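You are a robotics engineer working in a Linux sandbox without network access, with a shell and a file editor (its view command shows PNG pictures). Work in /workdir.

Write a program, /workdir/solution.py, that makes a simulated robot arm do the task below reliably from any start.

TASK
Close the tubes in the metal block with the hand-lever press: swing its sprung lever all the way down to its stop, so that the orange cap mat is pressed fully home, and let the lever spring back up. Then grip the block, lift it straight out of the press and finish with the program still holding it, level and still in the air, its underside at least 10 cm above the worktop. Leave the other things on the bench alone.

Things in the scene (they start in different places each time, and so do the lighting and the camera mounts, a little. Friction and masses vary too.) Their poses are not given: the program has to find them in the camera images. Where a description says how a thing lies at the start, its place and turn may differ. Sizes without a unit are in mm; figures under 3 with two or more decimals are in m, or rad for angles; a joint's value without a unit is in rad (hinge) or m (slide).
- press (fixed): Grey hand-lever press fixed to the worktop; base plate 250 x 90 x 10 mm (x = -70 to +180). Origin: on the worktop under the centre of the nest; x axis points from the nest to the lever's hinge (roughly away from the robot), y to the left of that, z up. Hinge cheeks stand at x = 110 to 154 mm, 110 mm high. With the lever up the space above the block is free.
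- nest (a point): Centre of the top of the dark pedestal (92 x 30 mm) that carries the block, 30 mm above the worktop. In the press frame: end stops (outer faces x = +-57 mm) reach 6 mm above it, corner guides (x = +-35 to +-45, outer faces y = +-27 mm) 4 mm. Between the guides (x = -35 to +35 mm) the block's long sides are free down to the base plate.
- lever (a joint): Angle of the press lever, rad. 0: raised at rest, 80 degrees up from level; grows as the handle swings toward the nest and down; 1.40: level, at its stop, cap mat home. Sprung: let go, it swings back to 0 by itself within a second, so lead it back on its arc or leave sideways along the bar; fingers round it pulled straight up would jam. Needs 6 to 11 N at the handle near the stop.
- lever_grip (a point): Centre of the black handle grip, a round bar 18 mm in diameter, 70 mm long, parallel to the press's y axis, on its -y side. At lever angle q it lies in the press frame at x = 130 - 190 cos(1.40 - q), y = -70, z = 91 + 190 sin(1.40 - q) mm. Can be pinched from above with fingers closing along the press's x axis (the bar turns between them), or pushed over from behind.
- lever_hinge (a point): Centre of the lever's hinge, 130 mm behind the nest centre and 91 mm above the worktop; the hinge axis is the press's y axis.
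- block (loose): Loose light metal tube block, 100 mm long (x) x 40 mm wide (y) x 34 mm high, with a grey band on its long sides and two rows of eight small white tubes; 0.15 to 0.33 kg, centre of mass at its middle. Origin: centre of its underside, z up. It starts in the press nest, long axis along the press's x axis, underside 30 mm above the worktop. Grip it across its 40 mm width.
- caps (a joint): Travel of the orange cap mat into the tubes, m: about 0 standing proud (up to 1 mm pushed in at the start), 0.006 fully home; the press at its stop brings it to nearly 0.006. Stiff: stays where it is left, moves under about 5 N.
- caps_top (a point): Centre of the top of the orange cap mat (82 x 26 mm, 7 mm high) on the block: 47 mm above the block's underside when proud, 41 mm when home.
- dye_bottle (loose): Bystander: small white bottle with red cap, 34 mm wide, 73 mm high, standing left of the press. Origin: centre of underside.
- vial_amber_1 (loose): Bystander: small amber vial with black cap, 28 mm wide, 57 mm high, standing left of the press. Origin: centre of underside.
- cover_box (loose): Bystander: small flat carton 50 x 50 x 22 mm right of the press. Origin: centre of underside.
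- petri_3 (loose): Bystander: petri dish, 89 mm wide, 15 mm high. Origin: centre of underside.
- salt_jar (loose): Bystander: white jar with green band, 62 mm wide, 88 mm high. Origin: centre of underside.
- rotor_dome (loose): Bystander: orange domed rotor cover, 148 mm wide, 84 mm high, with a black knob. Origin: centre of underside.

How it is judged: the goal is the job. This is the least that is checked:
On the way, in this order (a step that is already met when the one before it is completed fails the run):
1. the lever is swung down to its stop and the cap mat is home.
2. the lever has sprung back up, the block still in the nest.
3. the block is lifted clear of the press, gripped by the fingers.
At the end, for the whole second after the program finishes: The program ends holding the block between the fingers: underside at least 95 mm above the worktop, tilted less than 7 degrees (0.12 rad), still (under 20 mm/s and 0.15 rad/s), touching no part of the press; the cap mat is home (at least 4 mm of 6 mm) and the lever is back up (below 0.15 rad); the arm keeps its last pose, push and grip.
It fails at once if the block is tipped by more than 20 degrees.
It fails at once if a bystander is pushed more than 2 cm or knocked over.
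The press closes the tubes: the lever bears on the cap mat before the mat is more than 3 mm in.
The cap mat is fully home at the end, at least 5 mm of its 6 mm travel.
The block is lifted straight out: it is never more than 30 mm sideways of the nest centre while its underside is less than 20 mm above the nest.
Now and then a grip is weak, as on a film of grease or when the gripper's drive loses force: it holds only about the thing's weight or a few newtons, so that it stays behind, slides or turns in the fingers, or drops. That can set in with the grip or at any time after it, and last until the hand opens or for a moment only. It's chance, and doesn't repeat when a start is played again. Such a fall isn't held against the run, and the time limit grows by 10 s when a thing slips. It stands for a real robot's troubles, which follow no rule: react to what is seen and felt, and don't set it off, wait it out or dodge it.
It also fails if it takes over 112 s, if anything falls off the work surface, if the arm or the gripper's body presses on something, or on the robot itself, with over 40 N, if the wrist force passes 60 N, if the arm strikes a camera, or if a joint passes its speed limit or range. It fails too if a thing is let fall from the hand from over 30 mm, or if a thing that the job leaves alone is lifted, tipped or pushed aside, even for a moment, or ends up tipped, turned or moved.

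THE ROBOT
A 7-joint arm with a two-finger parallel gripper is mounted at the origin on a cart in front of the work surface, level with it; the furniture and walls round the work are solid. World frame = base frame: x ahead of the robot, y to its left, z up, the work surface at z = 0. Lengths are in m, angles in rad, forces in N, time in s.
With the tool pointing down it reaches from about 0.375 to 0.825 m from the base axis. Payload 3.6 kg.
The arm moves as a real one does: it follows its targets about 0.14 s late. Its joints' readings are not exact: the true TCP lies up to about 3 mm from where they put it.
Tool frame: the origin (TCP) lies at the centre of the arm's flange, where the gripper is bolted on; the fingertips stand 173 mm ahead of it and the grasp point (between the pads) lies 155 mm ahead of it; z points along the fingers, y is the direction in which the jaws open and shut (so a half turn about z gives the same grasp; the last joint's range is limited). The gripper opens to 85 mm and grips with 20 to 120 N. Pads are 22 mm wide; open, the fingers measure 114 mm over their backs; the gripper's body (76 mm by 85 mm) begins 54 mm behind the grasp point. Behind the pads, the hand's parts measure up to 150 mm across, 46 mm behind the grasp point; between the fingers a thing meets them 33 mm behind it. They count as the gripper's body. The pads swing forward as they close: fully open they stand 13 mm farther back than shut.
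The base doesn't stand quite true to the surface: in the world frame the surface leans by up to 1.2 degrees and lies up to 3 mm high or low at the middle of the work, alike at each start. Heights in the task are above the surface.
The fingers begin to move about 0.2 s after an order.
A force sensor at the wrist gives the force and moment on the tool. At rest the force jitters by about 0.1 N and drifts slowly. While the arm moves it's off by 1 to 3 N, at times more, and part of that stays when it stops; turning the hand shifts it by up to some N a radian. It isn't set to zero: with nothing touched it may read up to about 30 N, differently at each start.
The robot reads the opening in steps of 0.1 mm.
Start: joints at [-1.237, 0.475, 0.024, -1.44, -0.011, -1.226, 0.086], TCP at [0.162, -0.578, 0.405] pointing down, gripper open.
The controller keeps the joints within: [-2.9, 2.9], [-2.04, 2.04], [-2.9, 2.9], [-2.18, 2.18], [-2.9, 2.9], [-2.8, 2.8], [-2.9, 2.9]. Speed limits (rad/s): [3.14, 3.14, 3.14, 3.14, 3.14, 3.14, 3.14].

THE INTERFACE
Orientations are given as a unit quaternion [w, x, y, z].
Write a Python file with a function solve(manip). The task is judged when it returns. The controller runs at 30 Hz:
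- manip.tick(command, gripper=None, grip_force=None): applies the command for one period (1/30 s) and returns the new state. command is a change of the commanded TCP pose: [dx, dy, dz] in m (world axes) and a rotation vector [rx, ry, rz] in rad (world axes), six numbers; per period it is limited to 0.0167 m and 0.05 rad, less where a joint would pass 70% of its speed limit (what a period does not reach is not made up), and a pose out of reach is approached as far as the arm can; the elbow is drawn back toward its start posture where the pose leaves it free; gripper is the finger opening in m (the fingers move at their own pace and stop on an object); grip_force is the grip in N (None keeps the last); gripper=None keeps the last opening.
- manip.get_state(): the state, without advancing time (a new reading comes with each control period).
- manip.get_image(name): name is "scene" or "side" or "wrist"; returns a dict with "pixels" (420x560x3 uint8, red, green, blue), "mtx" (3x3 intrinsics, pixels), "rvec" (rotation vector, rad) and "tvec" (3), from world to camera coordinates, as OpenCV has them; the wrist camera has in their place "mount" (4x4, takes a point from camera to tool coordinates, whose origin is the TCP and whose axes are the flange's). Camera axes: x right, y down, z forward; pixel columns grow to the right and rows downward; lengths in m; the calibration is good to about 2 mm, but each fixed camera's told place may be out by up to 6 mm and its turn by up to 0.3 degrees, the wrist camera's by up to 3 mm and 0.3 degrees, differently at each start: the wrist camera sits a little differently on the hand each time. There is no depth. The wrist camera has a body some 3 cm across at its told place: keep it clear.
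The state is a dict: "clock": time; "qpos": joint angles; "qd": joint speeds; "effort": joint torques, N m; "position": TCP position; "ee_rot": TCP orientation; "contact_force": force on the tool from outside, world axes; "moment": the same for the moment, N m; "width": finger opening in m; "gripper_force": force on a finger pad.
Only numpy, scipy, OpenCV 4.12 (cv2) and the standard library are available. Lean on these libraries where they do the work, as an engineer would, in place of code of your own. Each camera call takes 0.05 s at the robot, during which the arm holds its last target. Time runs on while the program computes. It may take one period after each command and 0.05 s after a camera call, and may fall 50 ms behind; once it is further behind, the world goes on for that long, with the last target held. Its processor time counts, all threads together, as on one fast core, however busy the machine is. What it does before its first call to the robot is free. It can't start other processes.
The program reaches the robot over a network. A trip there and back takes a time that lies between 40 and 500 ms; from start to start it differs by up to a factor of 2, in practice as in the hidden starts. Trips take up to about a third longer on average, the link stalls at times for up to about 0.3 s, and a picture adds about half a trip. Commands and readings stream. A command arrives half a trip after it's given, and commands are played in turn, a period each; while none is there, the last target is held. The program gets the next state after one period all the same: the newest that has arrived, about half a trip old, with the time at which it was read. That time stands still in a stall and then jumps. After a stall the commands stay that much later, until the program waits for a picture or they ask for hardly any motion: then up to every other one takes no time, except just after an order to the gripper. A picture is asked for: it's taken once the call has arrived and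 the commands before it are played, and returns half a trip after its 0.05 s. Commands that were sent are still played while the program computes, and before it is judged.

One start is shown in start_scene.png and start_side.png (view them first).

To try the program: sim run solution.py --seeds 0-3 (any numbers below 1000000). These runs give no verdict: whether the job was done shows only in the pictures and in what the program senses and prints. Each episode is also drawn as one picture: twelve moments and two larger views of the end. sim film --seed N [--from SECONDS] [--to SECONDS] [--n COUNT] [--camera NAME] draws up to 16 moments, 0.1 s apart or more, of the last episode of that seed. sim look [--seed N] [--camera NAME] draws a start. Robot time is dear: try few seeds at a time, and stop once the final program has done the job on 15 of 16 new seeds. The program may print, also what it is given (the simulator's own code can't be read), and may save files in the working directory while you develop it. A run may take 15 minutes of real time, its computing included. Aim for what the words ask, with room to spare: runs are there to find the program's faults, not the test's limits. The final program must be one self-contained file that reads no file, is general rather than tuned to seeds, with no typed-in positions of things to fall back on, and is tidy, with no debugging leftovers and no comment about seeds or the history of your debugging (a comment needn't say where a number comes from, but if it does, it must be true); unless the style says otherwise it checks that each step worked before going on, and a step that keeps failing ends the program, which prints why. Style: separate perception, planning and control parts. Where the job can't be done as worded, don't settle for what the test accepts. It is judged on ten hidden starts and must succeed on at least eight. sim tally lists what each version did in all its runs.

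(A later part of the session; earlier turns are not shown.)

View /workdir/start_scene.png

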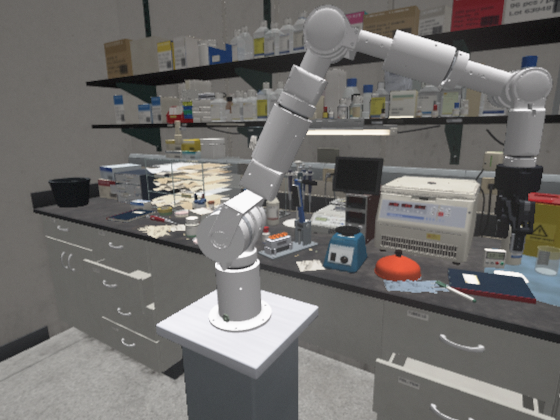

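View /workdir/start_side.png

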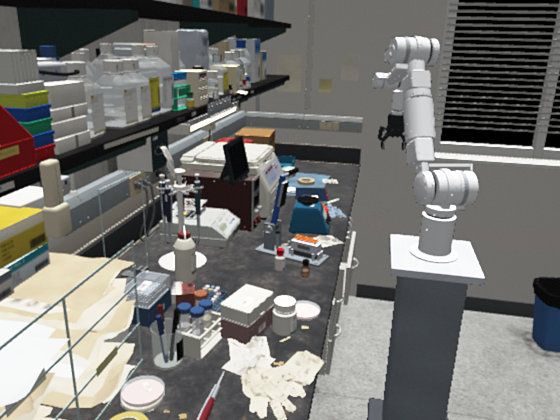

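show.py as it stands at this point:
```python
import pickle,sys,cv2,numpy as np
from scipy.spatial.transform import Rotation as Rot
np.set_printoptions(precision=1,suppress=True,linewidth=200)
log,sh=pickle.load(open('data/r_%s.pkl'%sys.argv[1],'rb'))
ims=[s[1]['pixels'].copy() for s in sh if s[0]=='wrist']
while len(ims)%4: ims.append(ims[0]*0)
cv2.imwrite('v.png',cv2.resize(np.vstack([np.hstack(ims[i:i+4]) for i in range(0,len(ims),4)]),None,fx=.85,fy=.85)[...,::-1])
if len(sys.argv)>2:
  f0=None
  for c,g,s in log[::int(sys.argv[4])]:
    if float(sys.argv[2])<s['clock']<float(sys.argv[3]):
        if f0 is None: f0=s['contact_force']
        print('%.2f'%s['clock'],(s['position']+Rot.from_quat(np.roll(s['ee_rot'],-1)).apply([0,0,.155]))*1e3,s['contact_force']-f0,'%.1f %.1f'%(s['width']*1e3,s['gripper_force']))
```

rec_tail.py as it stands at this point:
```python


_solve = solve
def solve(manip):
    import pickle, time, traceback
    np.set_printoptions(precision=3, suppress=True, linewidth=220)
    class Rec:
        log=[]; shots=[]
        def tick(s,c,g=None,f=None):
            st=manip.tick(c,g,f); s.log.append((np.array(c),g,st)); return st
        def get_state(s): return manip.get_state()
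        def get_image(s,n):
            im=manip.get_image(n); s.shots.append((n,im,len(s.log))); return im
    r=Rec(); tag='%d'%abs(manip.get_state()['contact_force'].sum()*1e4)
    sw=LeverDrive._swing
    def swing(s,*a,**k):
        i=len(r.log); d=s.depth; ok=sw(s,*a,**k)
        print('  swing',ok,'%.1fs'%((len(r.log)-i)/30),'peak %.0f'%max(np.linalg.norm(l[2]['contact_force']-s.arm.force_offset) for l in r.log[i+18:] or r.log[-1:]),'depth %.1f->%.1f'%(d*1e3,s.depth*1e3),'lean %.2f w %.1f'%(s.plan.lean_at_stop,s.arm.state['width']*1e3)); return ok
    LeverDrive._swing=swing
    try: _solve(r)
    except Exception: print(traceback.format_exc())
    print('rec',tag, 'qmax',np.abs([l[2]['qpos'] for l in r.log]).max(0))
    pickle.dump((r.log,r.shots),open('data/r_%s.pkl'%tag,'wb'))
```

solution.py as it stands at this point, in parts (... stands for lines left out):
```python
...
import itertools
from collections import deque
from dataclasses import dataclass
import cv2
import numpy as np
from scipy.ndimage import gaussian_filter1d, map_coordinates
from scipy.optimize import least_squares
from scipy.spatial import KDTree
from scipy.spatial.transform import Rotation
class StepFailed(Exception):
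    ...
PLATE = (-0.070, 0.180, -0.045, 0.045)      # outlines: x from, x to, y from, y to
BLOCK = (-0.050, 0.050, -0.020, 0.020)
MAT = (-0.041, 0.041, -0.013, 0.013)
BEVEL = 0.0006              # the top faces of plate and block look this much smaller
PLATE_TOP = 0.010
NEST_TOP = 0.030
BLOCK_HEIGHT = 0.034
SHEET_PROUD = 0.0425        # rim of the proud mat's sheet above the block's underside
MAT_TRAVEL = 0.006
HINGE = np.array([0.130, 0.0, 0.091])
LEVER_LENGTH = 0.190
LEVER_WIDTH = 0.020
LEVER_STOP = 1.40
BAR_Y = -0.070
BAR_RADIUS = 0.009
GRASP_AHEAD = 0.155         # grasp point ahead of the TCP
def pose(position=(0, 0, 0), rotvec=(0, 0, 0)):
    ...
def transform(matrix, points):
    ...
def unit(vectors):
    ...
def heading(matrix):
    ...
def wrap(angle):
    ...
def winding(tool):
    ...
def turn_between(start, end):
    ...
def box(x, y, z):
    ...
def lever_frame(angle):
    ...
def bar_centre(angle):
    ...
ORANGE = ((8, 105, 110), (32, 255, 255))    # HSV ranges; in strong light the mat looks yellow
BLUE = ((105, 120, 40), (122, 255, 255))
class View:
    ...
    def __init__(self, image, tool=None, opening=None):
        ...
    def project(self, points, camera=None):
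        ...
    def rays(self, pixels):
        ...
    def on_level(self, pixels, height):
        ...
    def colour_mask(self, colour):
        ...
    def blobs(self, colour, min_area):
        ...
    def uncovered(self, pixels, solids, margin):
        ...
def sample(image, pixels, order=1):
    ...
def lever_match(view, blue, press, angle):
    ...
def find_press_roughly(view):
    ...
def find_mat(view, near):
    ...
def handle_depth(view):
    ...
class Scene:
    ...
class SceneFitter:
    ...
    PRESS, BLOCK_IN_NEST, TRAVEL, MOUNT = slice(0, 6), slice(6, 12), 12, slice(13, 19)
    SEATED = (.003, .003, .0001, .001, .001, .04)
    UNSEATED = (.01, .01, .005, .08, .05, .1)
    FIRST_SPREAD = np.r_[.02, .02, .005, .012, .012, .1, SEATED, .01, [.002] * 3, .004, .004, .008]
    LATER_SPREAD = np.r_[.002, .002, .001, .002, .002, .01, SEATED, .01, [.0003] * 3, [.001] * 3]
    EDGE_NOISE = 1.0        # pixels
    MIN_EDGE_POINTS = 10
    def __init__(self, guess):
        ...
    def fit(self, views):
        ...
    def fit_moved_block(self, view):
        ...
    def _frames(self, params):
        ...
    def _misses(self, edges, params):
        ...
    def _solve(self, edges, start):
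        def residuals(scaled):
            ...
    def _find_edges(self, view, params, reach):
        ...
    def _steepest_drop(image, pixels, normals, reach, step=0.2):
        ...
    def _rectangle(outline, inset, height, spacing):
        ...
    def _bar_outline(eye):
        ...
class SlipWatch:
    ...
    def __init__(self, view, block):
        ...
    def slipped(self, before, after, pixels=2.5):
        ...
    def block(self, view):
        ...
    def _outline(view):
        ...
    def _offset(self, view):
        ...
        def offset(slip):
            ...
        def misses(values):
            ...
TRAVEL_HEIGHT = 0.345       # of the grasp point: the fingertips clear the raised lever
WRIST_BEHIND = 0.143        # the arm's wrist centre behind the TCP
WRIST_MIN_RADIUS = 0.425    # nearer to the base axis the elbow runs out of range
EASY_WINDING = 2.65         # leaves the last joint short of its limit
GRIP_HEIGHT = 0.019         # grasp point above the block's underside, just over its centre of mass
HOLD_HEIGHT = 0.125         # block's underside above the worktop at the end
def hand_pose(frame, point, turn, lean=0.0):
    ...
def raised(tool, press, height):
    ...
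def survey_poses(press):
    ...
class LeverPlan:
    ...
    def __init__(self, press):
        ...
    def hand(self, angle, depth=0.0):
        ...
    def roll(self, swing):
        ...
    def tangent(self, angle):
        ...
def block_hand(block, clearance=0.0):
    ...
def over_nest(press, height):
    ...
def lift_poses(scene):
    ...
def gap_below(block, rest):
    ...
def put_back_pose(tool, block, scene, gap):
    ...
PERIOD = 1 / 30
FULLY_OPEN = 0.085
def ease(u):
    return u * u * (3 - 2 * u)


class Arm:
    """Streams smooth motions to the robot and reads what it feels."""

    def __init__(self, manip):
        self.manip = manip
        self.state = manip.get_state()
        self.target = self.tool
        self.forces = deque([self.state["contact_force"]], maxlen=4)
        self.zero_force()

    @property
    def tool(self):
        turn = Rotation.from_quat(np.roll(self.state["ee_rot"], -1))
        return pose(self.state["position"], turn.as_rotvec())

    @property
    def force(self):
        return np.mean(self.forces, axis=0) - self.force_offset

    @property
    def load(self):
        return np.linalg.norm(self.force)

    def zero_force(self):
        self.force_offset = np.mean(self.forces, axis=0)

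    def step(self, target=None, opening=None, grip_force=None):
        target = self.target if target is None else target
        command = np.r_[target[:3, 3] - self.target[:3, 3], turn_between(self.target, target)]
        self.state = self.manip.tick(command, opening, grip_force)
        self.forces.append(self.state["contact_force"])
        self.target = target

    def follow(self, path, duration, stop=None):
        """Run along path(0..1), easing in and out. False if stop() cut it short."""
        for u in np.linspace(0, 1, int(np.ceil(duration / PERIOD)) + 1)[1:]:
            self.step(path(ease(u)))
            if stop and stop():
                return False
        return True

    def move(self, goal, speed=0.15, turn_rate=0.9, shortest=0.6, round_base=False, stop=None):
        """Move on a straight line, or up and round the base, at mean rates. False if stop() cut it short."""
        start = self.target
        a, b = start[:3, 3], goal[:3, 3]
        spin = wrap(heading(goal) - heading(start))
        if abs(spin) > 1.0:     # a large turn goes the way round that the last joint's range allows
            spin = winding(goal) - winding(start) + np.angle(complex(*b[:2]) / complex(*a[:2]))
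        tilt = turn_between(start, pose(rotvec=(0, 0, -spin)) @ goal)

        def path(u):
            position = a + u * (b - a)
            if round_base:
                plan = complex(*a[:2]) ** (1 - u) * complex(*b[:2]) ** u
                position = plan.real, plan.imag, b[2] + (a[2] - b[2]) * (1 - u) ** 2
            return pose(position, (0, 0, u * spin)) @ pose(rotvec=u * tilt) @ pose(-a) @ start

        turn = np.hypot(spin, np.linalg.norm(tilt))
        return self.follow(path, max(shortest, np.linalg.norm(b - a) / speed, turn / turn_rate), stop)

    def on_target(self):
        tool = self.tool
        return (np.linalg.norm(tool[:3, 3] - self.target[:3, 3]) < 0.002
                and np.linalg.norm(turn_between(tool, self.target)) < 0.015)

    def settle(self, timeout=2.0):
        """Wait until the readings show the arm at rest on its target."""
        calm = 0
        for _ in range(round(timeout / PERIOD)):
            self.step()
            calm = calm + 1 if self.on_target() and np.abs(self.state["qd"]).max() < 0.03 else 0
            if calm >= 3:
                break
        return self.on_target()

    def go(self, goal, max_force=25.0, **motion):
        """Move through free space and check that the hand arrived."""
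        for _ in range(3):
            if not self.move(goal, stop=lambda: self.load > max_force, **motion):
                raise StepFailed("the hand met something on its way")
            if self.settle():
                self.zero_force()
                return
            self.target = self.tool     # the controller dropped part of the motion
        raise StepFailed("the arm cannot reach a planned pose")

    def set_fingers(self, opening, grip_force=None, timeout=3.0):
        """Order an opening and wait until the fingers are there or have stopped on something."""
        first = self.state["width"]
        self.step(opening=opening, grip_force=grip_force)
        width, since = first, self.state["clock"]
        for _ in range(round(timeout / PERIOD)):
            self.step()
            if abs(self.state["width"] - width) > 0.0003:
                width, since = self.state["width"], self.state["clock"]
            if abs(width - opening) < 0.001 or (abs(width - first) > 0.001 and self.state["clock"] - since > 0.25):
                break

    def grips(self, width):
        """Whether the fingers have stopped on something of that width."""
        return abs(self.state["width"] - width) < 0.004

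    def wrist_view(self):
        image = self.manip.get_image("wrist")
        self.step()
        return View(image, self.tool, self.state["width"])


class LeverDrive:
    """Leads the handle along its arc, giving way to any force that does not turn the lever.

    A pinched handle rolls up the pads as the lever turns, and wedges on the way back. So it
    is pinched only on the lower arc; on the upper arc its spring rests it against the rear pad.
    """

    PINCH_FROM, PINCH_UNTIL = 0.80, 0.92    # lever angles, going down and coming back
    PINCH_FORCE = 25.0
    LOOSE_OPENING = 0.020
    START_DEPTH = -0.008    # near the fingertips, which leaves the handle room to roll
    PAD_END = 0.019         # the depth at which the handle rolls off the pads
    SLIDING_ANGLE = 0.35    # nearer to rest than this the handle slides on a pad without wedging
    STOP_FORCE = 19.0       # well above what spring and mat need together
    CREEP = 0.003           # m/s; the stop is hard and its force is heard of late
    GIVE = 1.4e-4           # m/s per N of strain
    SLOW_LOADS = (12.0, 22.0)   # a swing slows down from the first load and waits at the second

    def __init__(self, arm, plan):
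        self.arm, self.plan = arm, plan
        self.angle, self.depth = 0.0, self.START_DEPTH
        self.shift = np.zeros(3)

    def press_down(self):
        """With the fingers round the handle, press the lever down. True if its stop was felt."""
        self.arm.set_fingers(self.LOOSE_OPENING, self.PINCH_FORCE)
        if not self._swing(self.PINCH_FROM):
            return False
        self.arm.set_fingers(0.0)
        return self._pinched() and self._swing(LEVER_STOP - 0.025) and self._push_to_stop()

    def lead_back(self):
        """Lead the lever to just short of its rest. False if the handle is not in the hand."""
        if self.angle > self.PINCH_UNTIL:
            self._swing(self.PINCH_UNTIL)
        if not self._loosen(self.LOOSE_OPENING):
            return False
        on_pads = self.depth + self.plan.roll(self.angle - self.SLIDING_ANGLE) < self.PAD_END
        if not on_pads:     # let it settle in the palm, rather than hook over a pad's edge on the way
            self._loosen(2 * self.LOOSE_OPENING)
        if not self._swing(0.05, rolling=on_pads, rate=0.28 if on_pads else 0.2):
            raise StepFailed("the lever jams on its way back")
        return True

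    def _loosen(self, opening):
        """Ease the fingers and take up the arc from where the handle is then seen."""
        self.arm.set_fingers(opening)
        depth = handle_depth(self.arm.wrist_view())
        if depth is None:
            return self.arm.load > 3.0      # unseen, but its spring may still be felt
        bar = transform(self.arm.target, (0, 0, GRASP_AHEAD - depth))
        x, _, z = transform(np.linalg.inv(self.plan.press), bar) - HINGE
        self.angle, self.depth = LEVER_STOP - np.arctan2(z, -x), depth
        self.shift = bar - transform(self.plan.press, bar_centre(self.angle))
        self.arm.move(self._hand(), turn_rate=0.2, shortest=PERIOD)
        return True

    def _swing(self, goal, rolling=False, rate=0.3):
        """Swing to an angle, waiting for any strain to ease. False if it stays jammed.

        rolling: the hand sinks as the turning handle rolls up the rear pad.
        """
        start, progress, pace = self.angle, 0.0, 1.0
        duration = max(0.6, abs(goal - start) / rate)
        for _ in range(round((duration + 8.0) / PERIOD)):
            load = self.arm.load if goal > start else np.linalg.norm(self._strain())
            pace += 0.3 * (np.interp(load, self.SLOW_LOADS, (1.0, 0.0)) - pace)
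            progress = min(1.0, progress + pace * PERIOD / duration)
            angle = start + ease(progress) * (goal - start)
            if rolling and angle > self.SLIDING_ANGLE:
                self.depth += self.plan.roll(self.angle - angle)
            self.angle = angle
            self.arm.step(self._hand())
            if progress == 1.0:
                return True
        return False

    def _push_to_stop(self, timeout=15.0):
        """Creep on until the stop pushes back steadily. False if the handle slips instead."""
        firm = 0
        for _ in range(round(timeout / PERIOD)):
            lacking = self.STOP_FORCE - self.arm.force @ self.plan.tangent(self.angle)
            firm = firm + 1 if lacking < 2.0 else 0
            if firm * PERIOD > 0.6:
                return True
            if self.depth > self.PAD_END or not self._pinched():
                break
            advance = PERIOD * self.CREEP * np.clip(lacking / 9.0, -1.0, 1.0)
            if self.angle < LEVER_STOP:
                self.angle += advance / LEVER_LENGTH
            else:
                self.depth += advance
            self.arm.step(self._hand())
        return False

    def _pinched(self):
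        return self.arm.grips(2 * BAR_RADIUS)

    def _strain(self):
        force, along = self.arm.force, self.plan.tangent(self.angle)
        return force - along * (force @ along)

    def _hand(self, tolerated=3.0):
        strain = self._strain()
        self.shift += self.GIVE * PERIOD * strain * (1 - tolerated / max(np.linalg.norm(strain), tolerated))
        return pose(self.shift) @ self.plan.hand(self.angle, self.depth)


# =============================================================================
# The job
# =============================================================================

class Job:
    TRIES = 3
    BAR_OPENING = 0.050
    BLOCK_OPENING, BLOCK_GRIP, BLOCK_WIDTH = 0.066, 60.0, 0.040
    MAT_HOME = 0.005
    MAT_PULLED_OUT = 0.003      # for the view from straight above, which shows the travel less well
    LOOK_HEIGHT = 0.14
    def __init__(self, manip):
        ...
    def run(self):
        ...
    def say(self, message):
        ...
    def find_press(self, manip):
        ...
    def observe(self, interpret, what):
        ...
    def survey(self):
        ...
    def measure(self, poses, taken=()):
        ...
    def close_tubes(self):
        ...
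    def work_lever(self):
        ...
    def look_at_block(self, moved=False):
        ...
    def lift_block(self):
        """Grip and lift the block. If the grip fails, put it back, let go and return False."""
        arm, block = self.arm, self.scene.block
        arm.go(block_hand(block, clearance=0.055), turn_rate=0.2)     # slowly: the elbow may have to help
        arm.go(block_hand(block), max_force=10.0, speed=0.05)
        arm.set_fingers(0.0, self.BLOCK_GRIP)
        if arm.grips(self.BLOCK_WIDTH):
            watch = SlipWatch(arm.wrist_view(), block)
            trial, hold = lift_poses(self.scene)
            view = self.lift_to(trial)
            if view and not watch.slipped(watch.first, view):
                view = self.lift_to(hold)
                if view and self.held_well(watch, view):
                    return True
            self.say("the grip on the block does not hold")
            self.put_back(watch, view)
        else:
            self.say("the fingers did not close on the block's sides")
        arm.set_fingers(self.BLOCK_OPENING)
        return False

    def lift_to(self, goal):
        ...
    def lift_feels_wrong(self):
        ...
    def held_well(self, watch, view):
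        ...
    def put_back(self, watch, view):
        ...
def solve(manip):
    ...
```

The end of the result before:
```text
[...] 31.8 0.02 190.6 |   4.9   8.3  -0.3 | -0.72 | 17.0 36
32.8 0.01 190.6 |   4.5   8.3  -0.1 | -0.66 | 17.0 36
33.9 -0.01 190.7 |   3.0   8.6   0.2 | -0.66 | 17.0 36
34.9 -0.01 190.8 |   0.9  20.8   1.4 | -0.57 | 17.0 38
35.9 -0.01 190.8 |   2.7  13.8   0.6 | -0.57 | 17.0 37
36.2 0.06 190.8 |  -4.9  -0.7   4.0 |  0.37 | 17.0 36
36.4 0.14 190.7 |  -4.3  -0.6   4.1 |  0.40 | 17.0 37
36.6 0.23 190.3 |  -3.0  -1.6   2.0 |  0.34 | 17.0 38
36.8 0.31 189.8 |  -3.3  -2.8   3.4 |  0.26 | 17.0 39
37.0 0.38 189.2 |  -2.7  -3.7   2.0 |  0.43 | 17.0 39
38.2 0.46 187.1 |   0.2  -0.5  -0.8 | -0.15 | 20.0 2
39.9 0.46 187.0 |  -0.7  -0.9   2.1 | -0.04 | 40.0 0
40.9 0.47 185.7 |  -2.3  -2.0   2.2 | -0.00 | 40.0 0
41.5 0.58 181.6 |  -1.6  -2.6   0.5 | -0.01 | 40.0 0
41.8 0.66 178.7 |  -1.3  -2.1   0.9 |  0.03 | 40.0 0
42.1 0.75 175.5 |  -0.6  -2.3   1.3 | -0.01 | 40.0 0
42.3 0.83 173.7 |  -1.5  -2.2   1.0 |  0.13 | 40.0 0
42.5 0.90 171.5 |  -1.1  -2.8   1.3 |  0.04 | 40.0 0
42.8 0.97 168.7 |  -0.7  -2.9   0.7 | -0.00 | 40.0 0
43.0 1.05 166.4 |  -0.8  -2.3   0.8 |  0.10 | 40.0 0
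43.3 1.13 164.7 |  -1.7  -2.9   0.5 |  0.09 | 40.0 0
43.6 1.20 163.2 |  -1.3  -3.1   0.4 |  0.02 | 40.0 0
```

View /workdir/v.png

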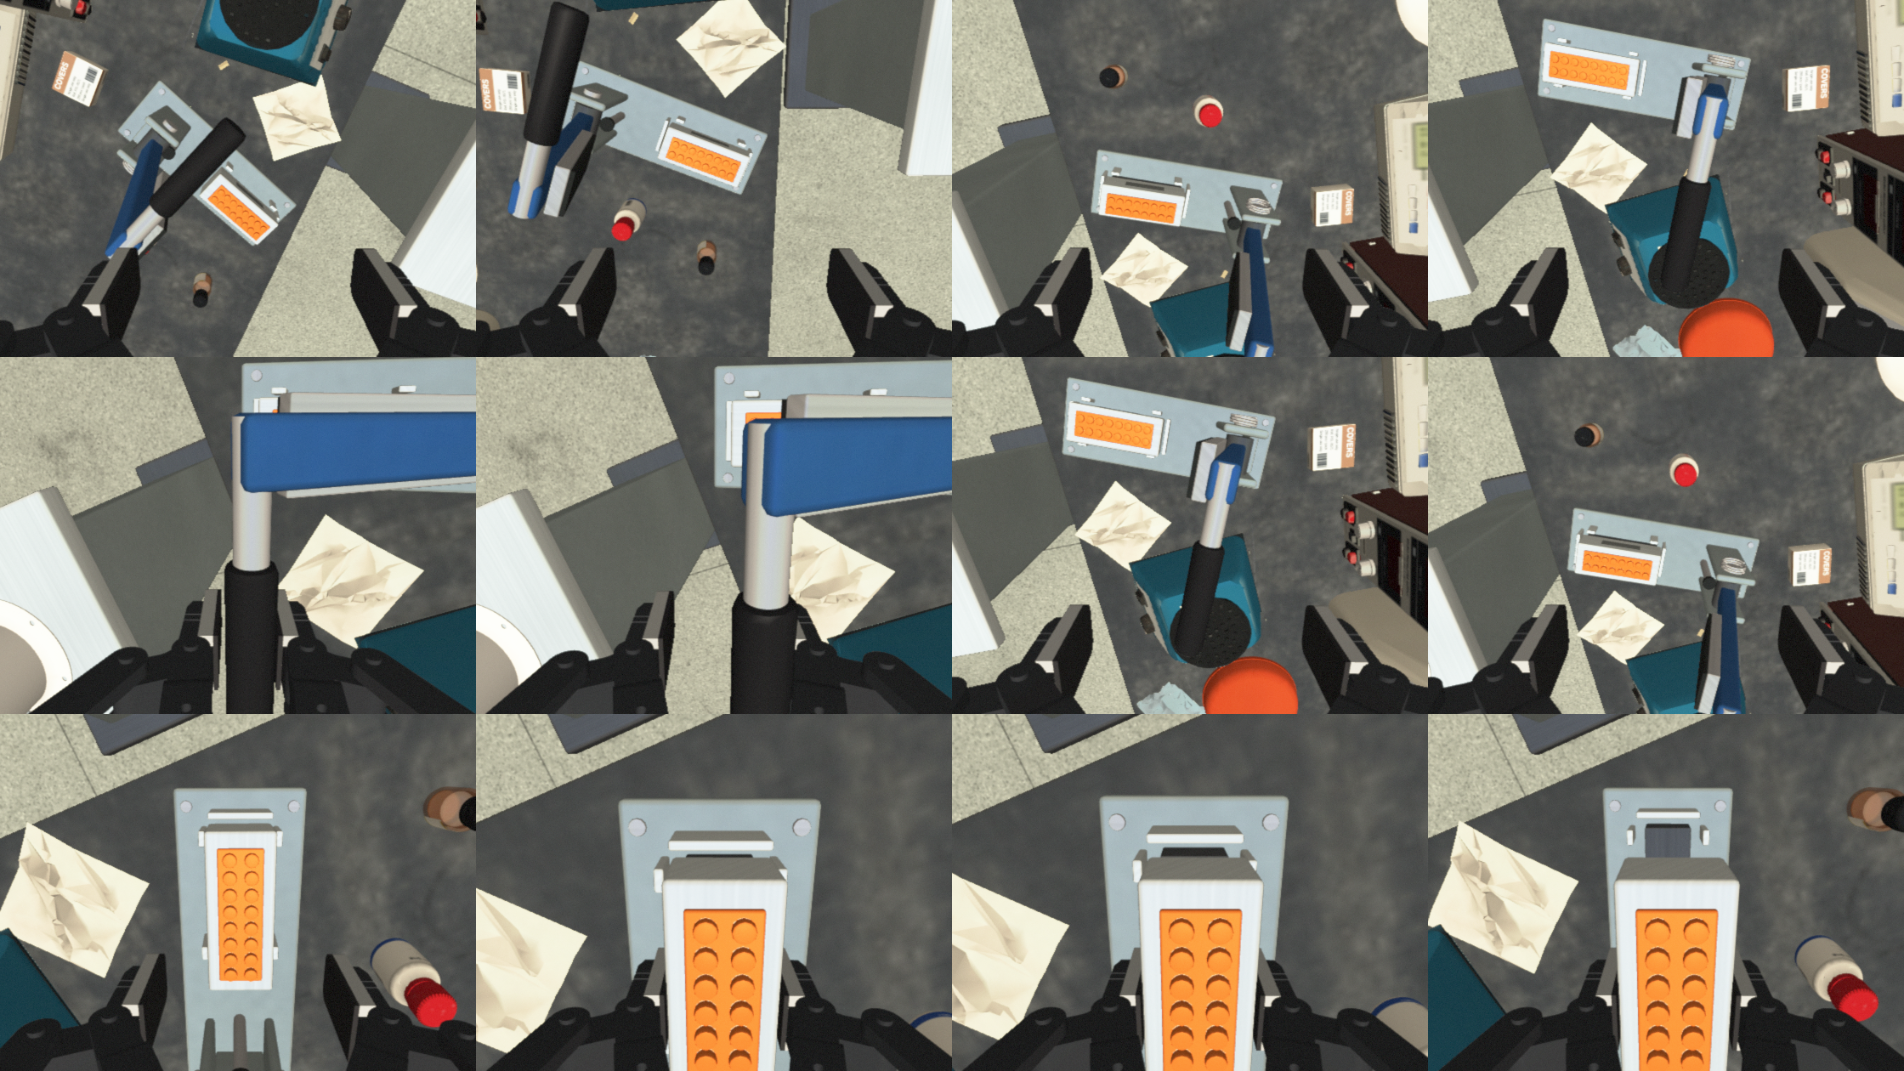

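```bash
cd /workdir; sed -i 's/CREEP = 0.003           #/CREEP = 0.0026          #/' solution.py; python3 - <<'E'
t=open('rec_tail.py').read()
t=t.replace("""            st=manip.tick(c,g,f);""","""            if g==0:
                s.n+=1; s.z=s.log[-1][2]['position'][2]
                if s.n==1: s.t=len(s.log)
            if s.n==1 and len(s.log)==s.t+95: g=0.02
            if s.n==1 and len(s.log)==s.t+105: g=0.0
            if s.n==3 and s.k==0 and s.log[-1][2]['position'][2]>s.z+.0128: s.k=len(s.log); g=0.042
            if s.k and len(s.log)==s.k+5: g=0.0
            if s.k and s.k<=len(s.log)<s.k+5: s.owe=s.owe+c; c=c*0
            elif s.k: c=c+s.owe*.3; s.owe=s.owe*.7
            st=manip.tick(c,g,f);""").replace("log=[]; shots=[]","log=[]; shots=[]; n=0; k=0; owe=0")
open('fault_tail.py','w').write(t)
E
cat solution.py fault_tail.py > fault.py; sim run fault.py --seeds 9,14
```

```text
seed 9: stopped at 29.52 s: the arm or the gripper's body pressed on something with over 40 N (gripper body on lever_c5) (29.52 s, 0.28 s of it while the program computed)
  peaks (forces smoothed over 0.04 s; joint_speed as a share of its limit): {'wrist_N': 17.7, 'joint_speed': 0.38}
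  printed:
    [ 18.0 s] press at [ 0.541  0.169 -0.003], turned 0.16 rad
      swing True 2.7s peak 4 depth -8.0->-8.0 lean 0.00 w 20.0
      swing True 1.9s peak 9 depth -8.0->-8.0 lean 0.00 w 17.0
seed 14: stopped at 30.55 s: the arm or the gripper's body pressed on something with over 40 N (gripper body on lever_c5) (30.55 s, 0.1 s of it while the program computed)
  peaks (forces smoothed over 0.04 s; joint_speed as a share of its limit): {'wrist_N': 17.06, 'joint_speed': 0.38}
  printed:
    [ 19.6 s] press at [ 0.472  0.247 -0.003], turned 0.51 rad
      swing True 2.7s peak 4 depth -8.0->-8.0 lean 0.00 w 20.0
      swing True 1.9s peak 10 depth -8.0->-8.0 lean 0.00 w 17.0
seed 9 drawn, picture: /workdir/pics/film_29_9.png
seed 14 drawn, picture: /workdir/pics/film_29_14.png
2 run
```

```bash
cd /workdir; python3 - <<'E'
s=open('solution.py').read()
def rep(a,b,n=1):
    global s
    assert s.count(a)==n,a
    s=s.replace(a,b)
def cut(a,b,new):
    global s
    i=s.index(a); j=s.index(b,i); s=s[:i]+new+s[j:]
rep("    LOOSE_OPENING = 0.020\n","""    PINCH_OPENING = 0.014   # no tighter, or the knuckles would crush a handle that slips off the pads
    LOOSE_OPENING = 0.020
    PALM_OPENING = 0.040    # lets the handle pass the pads and rest in the palm
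""")
rep('''        self.shift = np.zeros(3)
''','''        self.shift = np.zeros(3)
        self.pinched = False
''')
cut("        self.arm.set_fingers(0.0)\n","        if not self._swing(0.05",'''        self.arm.set_fingers(self.PINCH_OPENING)
        self.pinched = True
        return self._swing(LEVER_STOP - 0.025, needs_pinch=True) and self._push_to_stop()

    def lead_back(self):
        """Lead the lever to just short of its rest. False if the handle is not in the hand."""
        if self.angle > self.PINCH_UNTIL:
            self._swing(self.PINCH_UNTIL)
        on_pads, self.pinched = self.pinched, False
        if on_pads:
            on_pads = (self._loosen(self.LOOSE_OPENING)
                       and self.depth + self.plan.roll(self.angle - self.SLIDING_ANGLE) < self.PAD_END)
        # A handle that lies deep is let into the palm now, or it would hook over a pad's edge on the way.
        if not on_pads and not self._loosen(self.PALM_OPENING):
            return False
''')
rep("goal, rolling=False, rate=0.3","goal, needs_pinch=False, rolling=False, rate=0.3")
rep("False if it stays jammed.","False if it does not get there.")
rep("self.arm.step(self._hand())","self._step()",2)
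rep('''            if progress == 1.0:
''','''            if needs_pinch and not self.pinched:
                break
            if progress == 1.0:
''')
rep("not self._pinched()","not self.pinched")
cut("    def _pinched","    def _strain",'''    def _step(self):
        self.arm.step(self._hand())
        if self.pinched and self.arm.state["gripper_force"] < self.PINCH_FORCE / 5:
            self.pinched = False
            self.arm.step(opening=self.PALM_OPENING)

''')
rep("arm.set_fingers(0.0, self.BLOCK_GRIP)","arm.set_fingers(self.BLOCK_SHUT, self.BLOCK_GRIP)")
rep("    MAT_HOME = ","    BLOCK_SHUT = 0.032          # wider than the mat, so that fingers that slip off cannot pull it out\n    MAT_HOME = ")
open('solution.py','w').write(s)
t=open('fault_tail.py').read().replace("if g==0:","if g in (.014,.032):").replace("s.t+95: g=0.02","s.t+95: g=0.0185").replace("s.t+105: g=0.0","s.t+100: g=0.014").replace("s.k+5: g=0.0","s.k+5: g=0.032");open('fault_tail.py','w').write(t)
E
cat solution.py fault_tail.py > fault.py; sim run fault.py --seeds 9,14
```

```text
seed 9: ran (98.1 s, 0.3 s of it while the program computed)
  peaks (forces smoothed over 0.04 s; joint_speed as a share of its limit): {'wrist_N': 38.53, 'joint_speed': 0.45}
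  printed:
    [ 18.0 s] press at [ 0.541  0.169 -0.003], turned 0.16 rad
      swing True 2.7s peak 4 depth -8.0->-8.0 lean 0.00 w 20.0
      swing True 1.9s peak 10 depth -8.0->-8.0 lean 0.00 w 17.0
      swing True 1.6s peak 18 depth -8.0->-8.0 lean 0.00 w 40.0
      swing True 5.3s peak 36 depth 26.4->26.4 lean 0.00 w 40.0
    [ 39.1 s] the lever did not reach its stop
      swing True 2.7s peak 4 depth -8.0->-8.0 lean 0.00 w 20.0
      swing True 1.9s peak 10 depth -8.0->-8.0 lean 0.00 w 17.0
      swing True 1.6s peak 22 depth 4.0->4.0 lean 0.00 w 17.0
      swing True 3.3s peak 21 depth 12.8->17.5 lean 0.00 w 20.0
    [ 68.2 s] lever pressed to its stop and back up, mat in by 5.7 mm
    [ 82.5 s] the grip on the block does not hold
    [ 95.9 s] the block has slid a little in the fingers
    [ 96.4 s] done: holding the block above the press
    rec 190645 qmax [1.241 0.64  0.413 1.871 0.17  1.538 2.854]
seed 14: stopped at 30.47 s: the arm or the gripper's body pressed on something with over 40 N (gripper body on lever_c5) (30.47 s, 0.16 s of it while the program computed)
  peaks (forces smoothed over 0.04 s; joint_speed as a share of its limit): {'wrist_N': 16.68, 'joint_speed': 0.38}
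  printed:
    [ 19.6 s] press at [ 0.472  0.247 -0.003], turned 0.51 rad
      swing True 2.7s peak 4 depth -8.0->-8.0 lean 0.00 w 20.0
      swing True 1.9s peak 9 depth -8.0->-8.0 lean 0.00 w 17.0
seed 9 drawn, picture: /workdir/pics/film_31_9.png
seed 14 drawn, picture: /workdir/pics/film_31_14.png
2 run
```

```bash
cd /workdir; python3 show.py 190645 28.7 38 3; python3 show.py 190645 79 96 8;  sim film --seed 14 --from 29.7 --to 30.47 --n 8 --camera wrist; python3 show.py 190645
```

View /workdir/v.png

```text
28.72 [497.4  89.8 102.9] [0. 0. 0.] 18.5 2.9
28.82 [497.5  89.8 102.2] [-0.4 -1.5 -1.8] 18.5 3.2
28.91 [497.8  89.8 101.9] [ 0.  -1.4 -1.1] 17.0 28.7
29.02 [497.8  89.8 101.7] [ 0.2 -1.1 -1.5] 17.0 28.7
29.18 [497.7  89.8 101.3] [-0.5 -1.3 -1.4] 17.0 28.7
29.29 [497.6  89.8 101.1] [-0.9 -1.4 -1.4] 17.0 28.7
29.38 [497.7  89.8 101.1] [ 0.4 -1.  -1.3] 17.0 28.7
29.46 [497.3  90.1 101.3] [ 0.7 -0.5 -1.2] 26.6 0.0
29.52 [495.4  90.1 101.1] [-4.1 -0.9 -2.9] 35.4 0.0
29.60 [495.6  90.1 103.5] [-0.4 -1.9 -3. ] 40.0 0.0
29.79 [498.1  90.4 114.6] [ 0.2 -1.3 -3.6] 40.0 0.0
29.88 [498.5  90.9 120.8] [ 1.7 -0.8 -4.9] 40.0 0.0
29.95 [499.7  91.2 126. ] [ 1.4  0.3 -4.9] 40.0 0.0
30.05 [501.2  91.6 133.9] [ 0.8  0.2 -4.9] 40.0 0.0
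30.18 [503.8  92.3 144.7] [ 0.8 -0.6 -4.6] 40.0 0.0
30.29 [506.3  92.4 153.1] [ 0.1 -1.  -5.2] 40.0 0.0
30.36 [508.9  92.7 158.1] [ 4.4  0.1 -9. ] 40.0 1.9
31.16 [524.   95.2 180.2] [ 23.6   3.  -28. ] 40.1 10.3
31.24 [524.   95.2 180.2] [ 23.9   3.1 -28.2] 40.1 10.3
31.38 [524.   95.2 180.2] [ 23.9   3.  -28. ] 40.1 10.3
31.48 [524.   95.2 180.2] [ 23.8   3.  -28.2] 40.1 10.3
31.57 [524.   95.2 180.2] [ 23.8   3.1 -28. ] 40.1 10.3
31.63 [524.   95.2 180.2] [ 23.3   3.2 -27.7] 40.1 10.1
31.73 [524.3  95.2 180.4] [ 22.    3.  -26.7] 40.1 9.6
31.87 [524.5  95.3 180.7] [ 20.4   2.7 -25.5] 40.1 9.5
31.95 [524.6  95.3 180.8] [ 19.9   2.6 -24.8] 40.1 9.1
32.08 [524.9  95.3 181. ] [ 18.2   2.5 -23.7] 40.1 8.6
32.17 [525.   95.4 181.2] [ 17.2   2.7 -22.8] 40.1 8.3
32.25 [525.2  95.4 181.3] [ 16.3   2.2 -22. ] 40.1 8.0
32.35 [525.3  95.4 181.5] [ 15.1   1.8 -21. ] 40.1 7.6
32.45 [525.4  95.4 181.6] [ 13.3   1.9 -19.1] 40.1 7.2
32.54 [525.3  95.4 181.4] [ 11.2   1.3 -17.4] 40.1 7.4
32.65 [525.1  95.4 181.2] [  9.1   0.7 -15.2] 40.1 6.8
32.76 [525.   95.3 181.1] [  6.9   0.6 -13.4] 40.1 6.2
32.86 [524.9  95.3 181. ] [  5.3   0.5 -11.4] 40.1 5.7
32.97 [524.8  95.3 180.8] [ 3.3  0.2 -9.5] 40.1 5.1
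33.02 [524.7  95.3 180.7] [ 2.2  0.2 -9.2] 40.1 4.8
33.12 [524.7  95.3 180.6] [ 0.6 -0.2 -7.9] 40.1 4.3
33.26 [524.7  95.3 180.6] [-0.7 -0.2 -6.1] 40.1 3.4
33.34 [524.8  95.3 180.8] [-1.5 -0.4 -5.8] 40.1 3.0
33.47 [525.4  95.4 181.4] [-1.9 -0.5 -5.7] 40.1 2.8
33.57 [526.1  95.5 182.3] [-1.9 -0.2 -5.8] 40.1 2.5
33.66 [527.2  95.7 183.5] [-1.7  0.1 -5.9] 40.1 2.0
33.77 [528.6  95.9 185. ] [-1.4 -0.5 -5.8] 40.1 1.5
33.86 [529.4  96.  185.9] [-0.9 -0.3 -6.6] 40.1 1.3
33.96 [531.1  96.3 187.8] [-0.7 -0.5 -7.3] 40.1 1.4
34.08 [533.7  96.6 190.6] [-0.5 -0.  -7.7] 40.1 1.7
34.17 [536.2  97.  193.3] [ 0.2 -0.3 -8.7] 40.1 2.0
34.27 [539.   97.4 196.1] [ 1.  -0.2 -9.4] 40.1 2.4
34.33 [540.8  97.7 197.9] [  1.3  -0.6 -10.3] 40.1 2.7
34.43 [544.1  98.2 201. ] [  1.   -0.3 -11.1] 40.1 3.1
34.53 [547.6  98.8 204.1] [  1.8  -0.  -12. ] 40.1 3.5
34.65 [551.9  99.5 207.8] [  1.8  -0.1 -12.9] 40.1 4.0
34.76 [556.2 100.2 211.2] [  2.1  -0.8 -14. ] 40.1 4.3
34.83 [559.3 100.7 213.6] [  2.3  -0.6 -14.6] 40.1 4.6
34.90 [562.2 101.2 215.6] [  1.8  -1.  -15.3] 40.1 4.7
35.06 [569.2 102.3 220.4] [  1.9  -0.8 -15.5] 40.1 5.0
35.17 [574.6 103.2 223.7] [  0.7  -0.8 -15.6] 40.1 5.1
35.26 [578.5 103.8 226. ] [  1.   -0.1 -16. ] 40.1 5.1
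35.33 [581.6 104.3 227.7] [  0.5  -0.1 -16. ] 40.1 5.0
35.46 [588.  105.3 231. ] [ -0.7  -0.4 -15.3] 40.1 4.8
35.53 [591.5 105.9 232.6] [ -1.   -1.  -15.3] 40.1 4.7
35.62 [595.7 106.6 234.5] [ -1.5  -0.8 -15.1] 40.1 4.5
35.77 [602.3 107.6 237.2] [ -2.   -0.7 -14.2] 40.1 4.2
35.88 [606.6 108.3 238.8] [ -2.7  -0.6 -14.2] 40.0 4.0
35.96 [610.2 108.9 240.2] [ -3.1  -0.4 -14.8] 40.0 4.2
36.06 [615.2 109.6 241.8] [ -2.3   0.5 -15.6] 40.0 4.5
36.16 [619.8 110.3 243.2] [ -2.5   1.1 -16.1] 40.0 4.6
36.23 [622.7 110.7 243.9] [ -3.3   1.2 -15.6] 40.0 4.4
36.33 [626.4 111.2 244.9] [ -3.6   2.1 -16.7] 40.0 4.6
36.41 [628.8 111.5 245.5] [ -3.6   1.5 -16.2] 40.0 4.5
36.45 [630.  111.7 245.7] [ -4.2   1.2 -16.2] 40.0 4.4
36.63 [634.6 112.3 246.8] [ -4.4   1.7 -16.2] 40.0 4.1
36.76 [637.8 111.3 248.8] [-4.7  0.1 -8.2] 40.0 1.5
36.88 [639.1 111.1 249.3] [-5.2 -0.3 -6.3] 40.0 1.1
36.96 [639.6 111.2 249.3] [-5.5 -0.1 -4.6] 40.0 0.8
37.06 [639.9 111.  249. ] [-5.2 -0.9 -4.5] 40.0 0.7
37.17 [639.9 110.9 248.7] [-6.1 -1.4 -5. ] 41.4 0.6
37.22 [639.8 111.  248.4] [-7.1 -1.9 -5.7] 48.3 0.0
37.27 [639.7 111.1 248.4] [-6.7 -1.6 -5. ] 50.0 0.0
37.42 [639.7 111.4 248.4] [-6.9 -1.8 -5.3] 50.0 0.0
37.57 [639.7 111.7 248.4] [-6.9 -1.5 -5.1] 50.0 0.0
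37.63 [639.8 111.7 248.3] [-6.8 -1.7 -5.3] 50.0 0.0
37.73 [639.8 111.8 248.3] [-6.8 -1.5 -5.2] 50.0 0.0
37.87 [639.8 111.8 248.3] [-6.8 -1.6 -5.4] 50.0 0.0
37.98 [639.  111.6 251.7] [-6.4 -1.9 -4.9] 50.0 0.0
79.78 [543.5 170.9  46.9] [0. 0. 0.] 39.1 64.4
80.03 [543.5 170.9  46.9] [ 0.3  0.1 -0.1] 39.1 64.4
80.30 [541.5 170.   47.6] [ -0.3  -0.7 -12.2] 39.1 63.1
80.57 [542.  170.6  55.9] [  0.3  -1.  -11. ] 39.1 63.1
81.38 [543.4 170.8  58.6] [ -0.3  -0.5 -11.6] 39.1 63.1
81.66 [543.4 170.8  58.6] [ -0.1  -0.6 -11.5] 39.1 63.1
81.92 [543.4 170.8  60.8] [  0.   -0.8 -12.1] 39.1 63.1
82.19 [543.6 170.8  70.1] [ -0.3  -0.7 -12. ] 39.1 63.1
82.45 [544.  170.8  80.5] [  0.2  -0.8 -12.3] 39.7 26.8
82.72 [544.8 170.7 104.6] [-0.6 -0.6 -9.6] 32.0 0.0
82.99 [545.1 170.5 124.2] [-0.3 -0.8 -9.4] 32.0 0.0
83.90 [545.  170.5 127.6] [ 0.  -0.9 -9.9] 32.0 0.0
84.18 [545.  170.5 127.6] [ -0.1  -1.1 -10.1] 32.0 0.0
84.45 [545.  170.5 127.6] [ -0.2  -1.  -10.1] 32.0 0.0
84.70 [545.  170.5 127.6] [-0.  -0.9 -9.8] 64.7 0.0
84.95 [545.  170.5 127.6] [-0.2 -1.1 -9.8] 66.0 0.0
85.15 [545.  170.5 127.6] [-0.1 -1.1 -9.8] 66.0 0.0
85.52 [544.6 170.1 132.3] [  0.   -0.8 -10.1] 66.0 0.0
85.77 [544.3 169.7 136.7] [-0.1 -0.9 -9.9] 66.0 0.0
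86.76 [544.3 168.8 137.5] [  0.1  -0.9 -10. ] 66.0 0.0
86.96 [544.3 168.8 137.5] [  0.1  -0.7 -10.1] 66.0 0.0
87.30 [546.8 169.3 131.9] [ 0.  -0.2 -9.4] 66.0 0.0
87.50 [544.5 168.3 114.4] [ 0.2 -0.1 -9.7] 66.0 0.0
87.83 [543.3 168.6 102.2] [ 0.  -0.9 -9.9] 66.0 0.0
88.09 [543.2 168.7 102. ] [  0.   -0.9 -10. ] 66.0 0.0
88.35 [543.2 168.7 101.6] [ 0.1 -0.9 -9.1] 66.0 0.0
88.55 [543.1 168.6  96.1] [ 0.4 -0.5 -9.1] 66.0 0.0
88.90 [542.4 168.7  74.1] [-0.2 -0.5 -9.4] 66.0 0.0
89.10 [542.3 168.7  64.5] [ 0.6 -1.1 -9.4] 66.0 0.0
89.40 [541.8 168.7  50.1] [ -0.1  -0.8 -10.1] 66.0 0.0
89.67 [541.8 168.8  47. ] [  0.1  -0.7 -10. ] 66.0 0.0
89.92 [541.8 168.8  46.9] [ 0.2 -0.6 -9.9] 66.0 0.0
90.19 [541.8 168.8  46.9] [ 0.3 -1.  -9.9] 66.0 0.0
90.50 [541.9 168.7  47.1] [-0.2  0.3  1.1] 39.1 63.4
90.67 [541.9 168.7  47.1] [ 0.4  0.1 -1.8] 39.1 63.1
91.57 [541.9 168.7  47.1] [ 0.4 -0.1 -1.4] 39.1 63.1
91.84 [541.9 168.7  47.1] [ 0.3  0.3 -1.5] 39.1 63.1
92.09 [540.9 168.1  47.2] [ 0.1 -0.9 -9.8] 39.1 62.2
92.34 [540.  168.3  54.5] [ -0.6  -0.6 -12.1] 39.1 61.8
93.17 [542.  168.6  58.9] [ -0.3  -0.6 -11.6] 39.1 61.7
93.43 [542.1 168.7  58.9] [ -0.   -0.6 -11.7] 39.1 61.7
93.71 [542.  168.7  60.7] [  0.   -1.2 -11.8] 39.1 61.7
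93.97 [542.3 168.6  70.7] [  0.1  -0.8 -12. ] 39.1 61.7
94.24 [542.8 168.6  84.4] [ -0.2  -0.8 -12.2] 39.1 61.7
94.49 [543.  168.4 100. ] [ -0.5  -1.3 -12.3] 39.1 61.7
94.72 [543.4 168.3 116. ] [ -0.6  -0.7 -11. ] 39.1 61.7
95.02 [543.8 168.2 133.1] [  0.4  -0.4 -11.8] 39.0 67.6
95.28 [544.  168.2 140.1] [  0.3  -1.  -11.4] 39.0 67.6
picture: /workdir/pics/part_1_14.png
```

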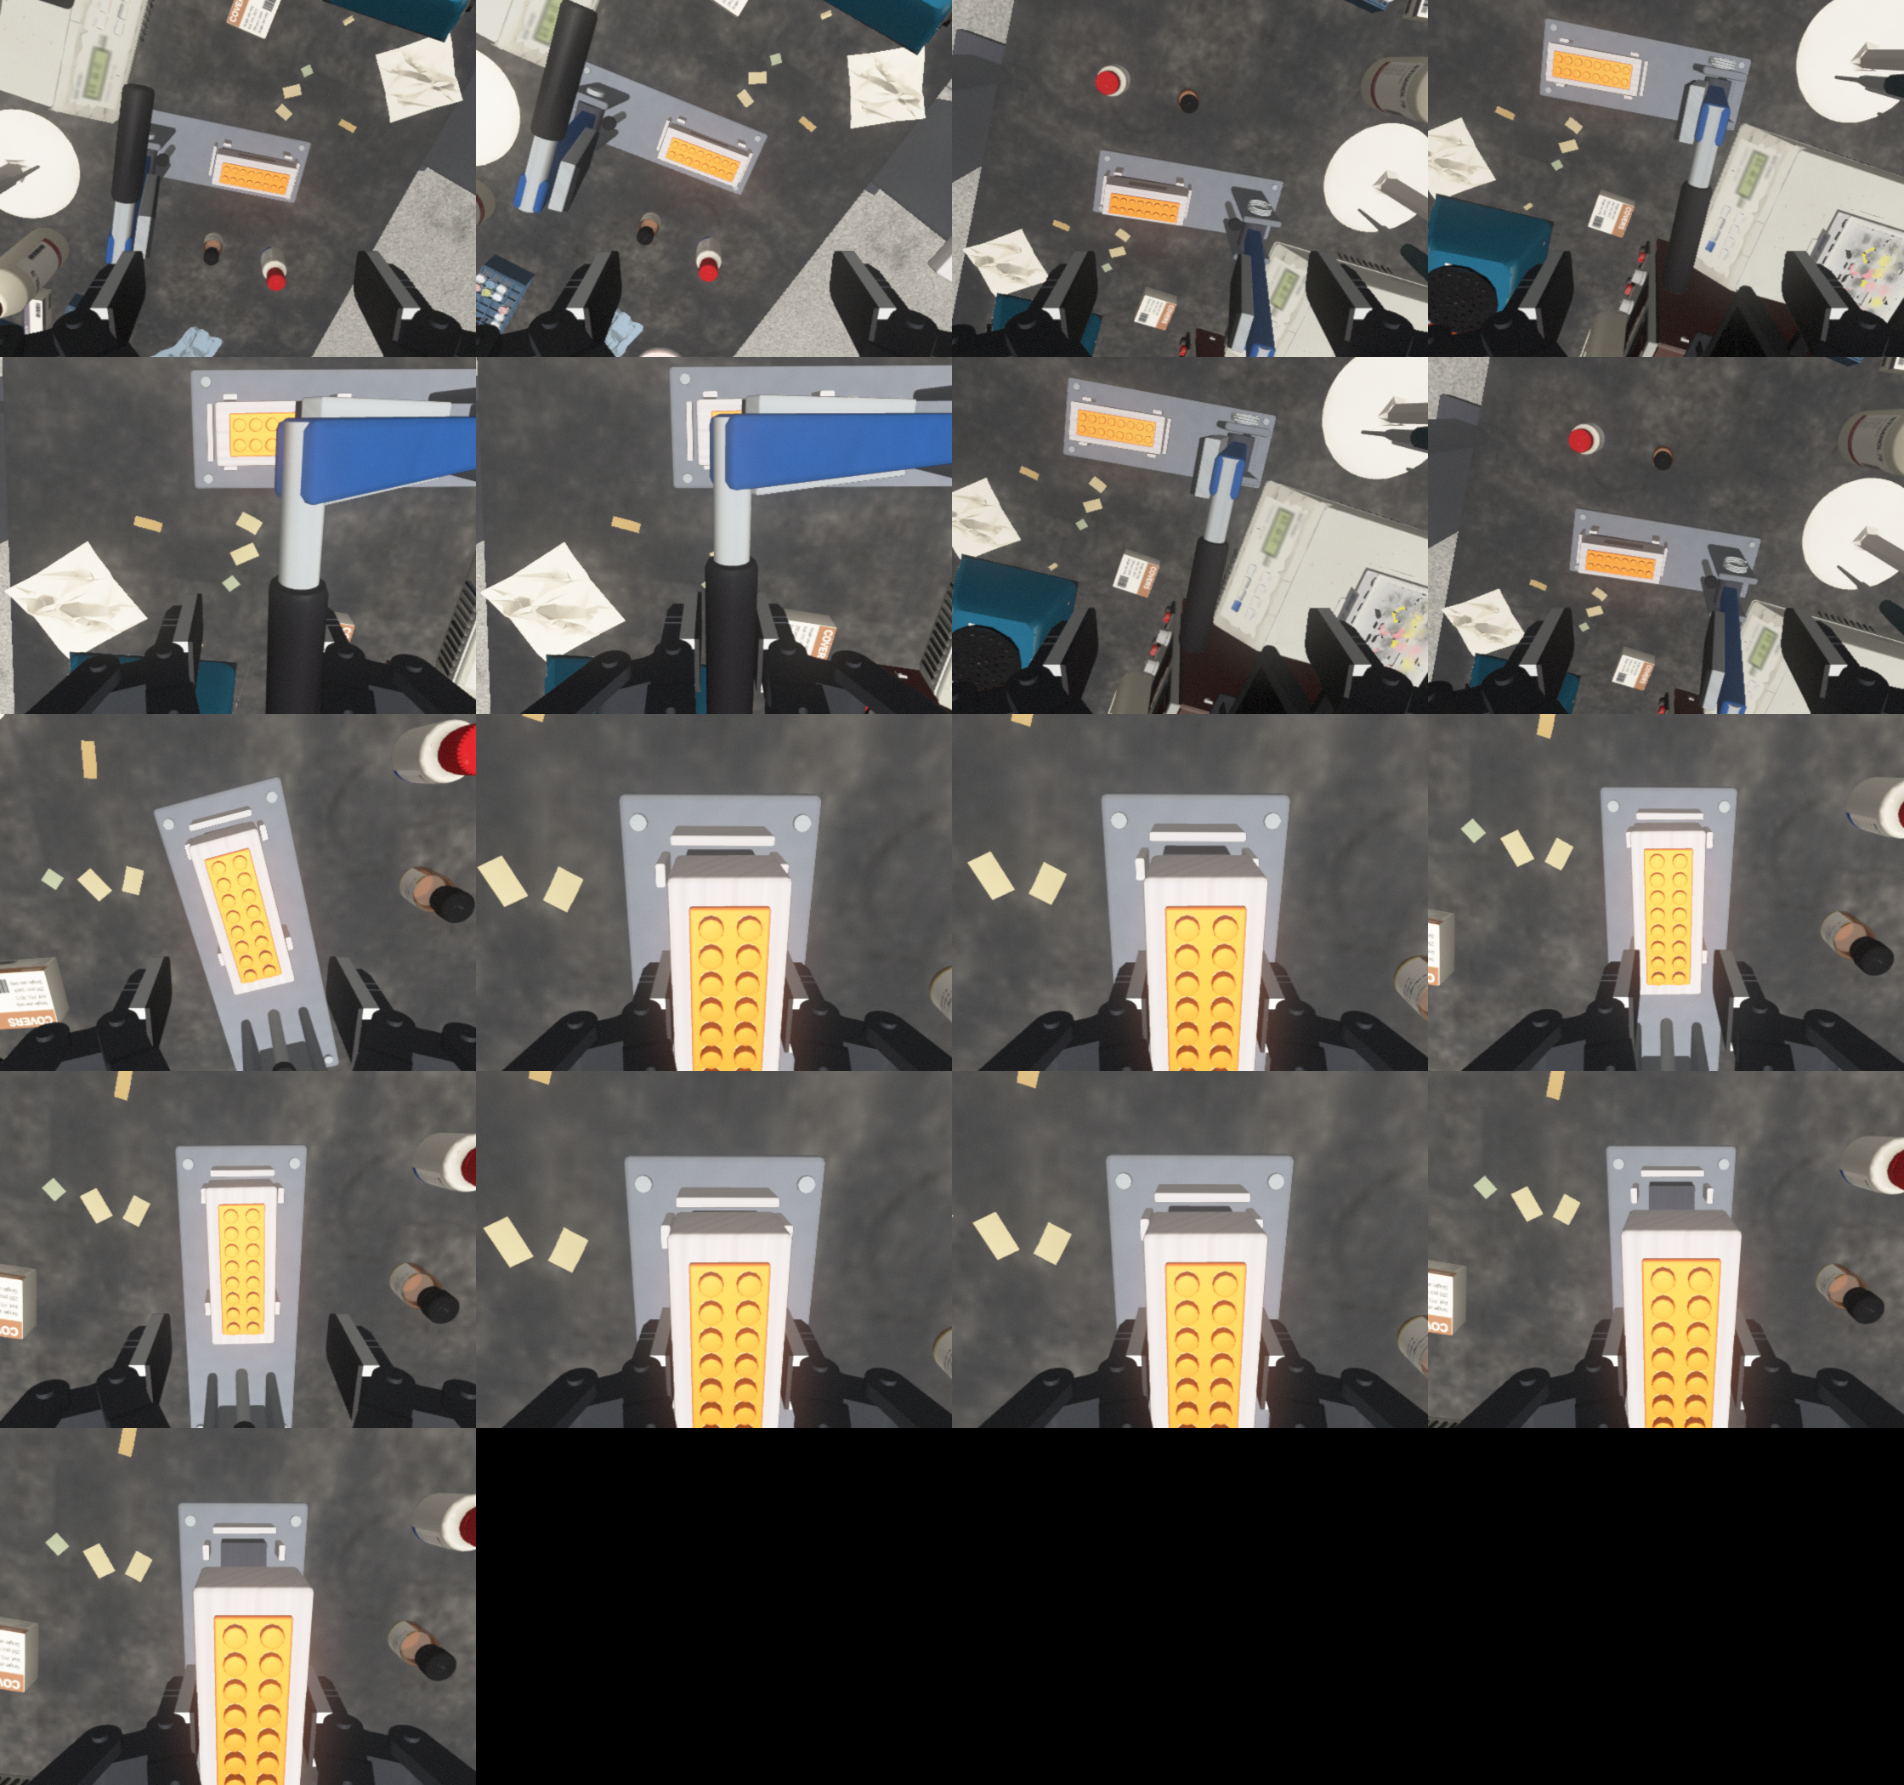

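```bash
cd /workdir; python3 - <<'E'
s=open('solution.py').read()
def rep(a,b,n=1):
    global s
    assert s.count(a)==n,a
    s=s.replace(a,b)
rep("PINCH_OPENING = 0.014","PINCH_OPENING = 0.016")
rep('''        if self.angle > self.PINCH_UNTIL:
            self._swing(self.PINCH_UNTIL)
''','''        if self.pinched and self.angle > self.PINCH_UNTIL:
            self._swing(self.PINCH_UNTIL, needs_pinch=True)
''')
rep("abs(width - opening) < 0.001","abs(width - opening) < 0.0005")
open('solution.py','w').write(s)
t=open('fault_tail.py').read().replace(".014",".016").replace("s.t+95: g=0.0185","s.t+110: g=0.0185").replace("s.t+100","s.t+113").replace("s.n==3 and s.k==0","s.n==9 and s.k==0");open('fault_tail.py','w').write(t)
E
cat solution.py fault_tail.py > fault.py; sim run fault.py --seeds 9,14
```

```text
seed 9: ran (85.07 s, 0.28 s of it while the program computed)
  peaks (forces smoothed over 0.04 s; joint_speed as a share of its limit): {'wrist_N': 25.69, 'joint_speed': 0.46}
  printed:
    [ 18.0 s] press at [ 0.541  0.169 -0.003], turned 0.16 rad
      swing True 2.7s peak 4 depth -8.0->-8.0 lean 0.00 w 20.0
      swing True 1.9s peak 8 depth -8.0->-8.0 lean 0.00 w 17.1
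      swing True 5.4s peak 5 depth 45.8->45.8 lean 0.00 w 40.0
    [ 38.6 s] the lever did not reach its stop
      swing True 2.7s peak 4 depth -8.0->-8.0 lean 0.00 w 20.0
      swing True 1.9s peak 9 depth -8.0->-8.0 lean 0.00 w 17.1
      swing True 1.6s peak 24 depth 2.9->2.9 lean 0.00 w 17.1
      swing True 3.4s peak 25 depth 11.7->16.5 lean 0.00 w 20.0
    [ 67.6 s] lever pressed to its stop and back up, mat in by 5.7 mm
    [ 83.3 s] done: holding the block above the press
    rec 190645 qmax [1.241 0.64  0.413 1.87  0.17  1.538 2.854]
seed 14: ran (88.75 s, 0.11 s of it while the program computed)
  peaks (forces smoothed over 0.04 s; joint_speed as a share of its limit): {'wrist_N': 31.18, 'joint_speed': 0.49}
  printed:
    [ 19.6 s] press at [ 0.472  0.247 -0.003], turned 0.51 rad
      swing True 2.7s peak 4 depth -8.0->-8.0 lean 0.00 w 20.0
      swing True 1.9s peak 10 depth -8.0->-8.0 lean 0.00 w 17.1
      swing True 5.4s peak 5 depth 45.0->45.0 lean 0.00 w 40.0
    [ 40.1 s] the lever did not reach its stop
      swing True 2.7s peak 4 depth -8.0->-8.0 lean 0.00 w 20.0
      swing True 1.9s peak 10 depth -8.0->-8.0 lean 0.00 w 17.1
      swing True 1.6s peak 27 depth 3.9->3.9 lean 0.00 w 17.1
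      swing True 3.3s peak 19 depth 9.9->14.8 lean 0.00 w 20.0
    [ 70.2 s] lever pressed to its stop and back up, mat in by 5.6 mm
    [ 87.1 s] done: holding the block above the press
    rec 101446 qmax [1.241 0.576 0.502 1.921 0.275 1.504 2.885]
seed 9 drawn, picture: /workdir/pics/film_33_9.png
seed 14 drawn, picture: /workdir/pics/film_33_14.png
2 run
```

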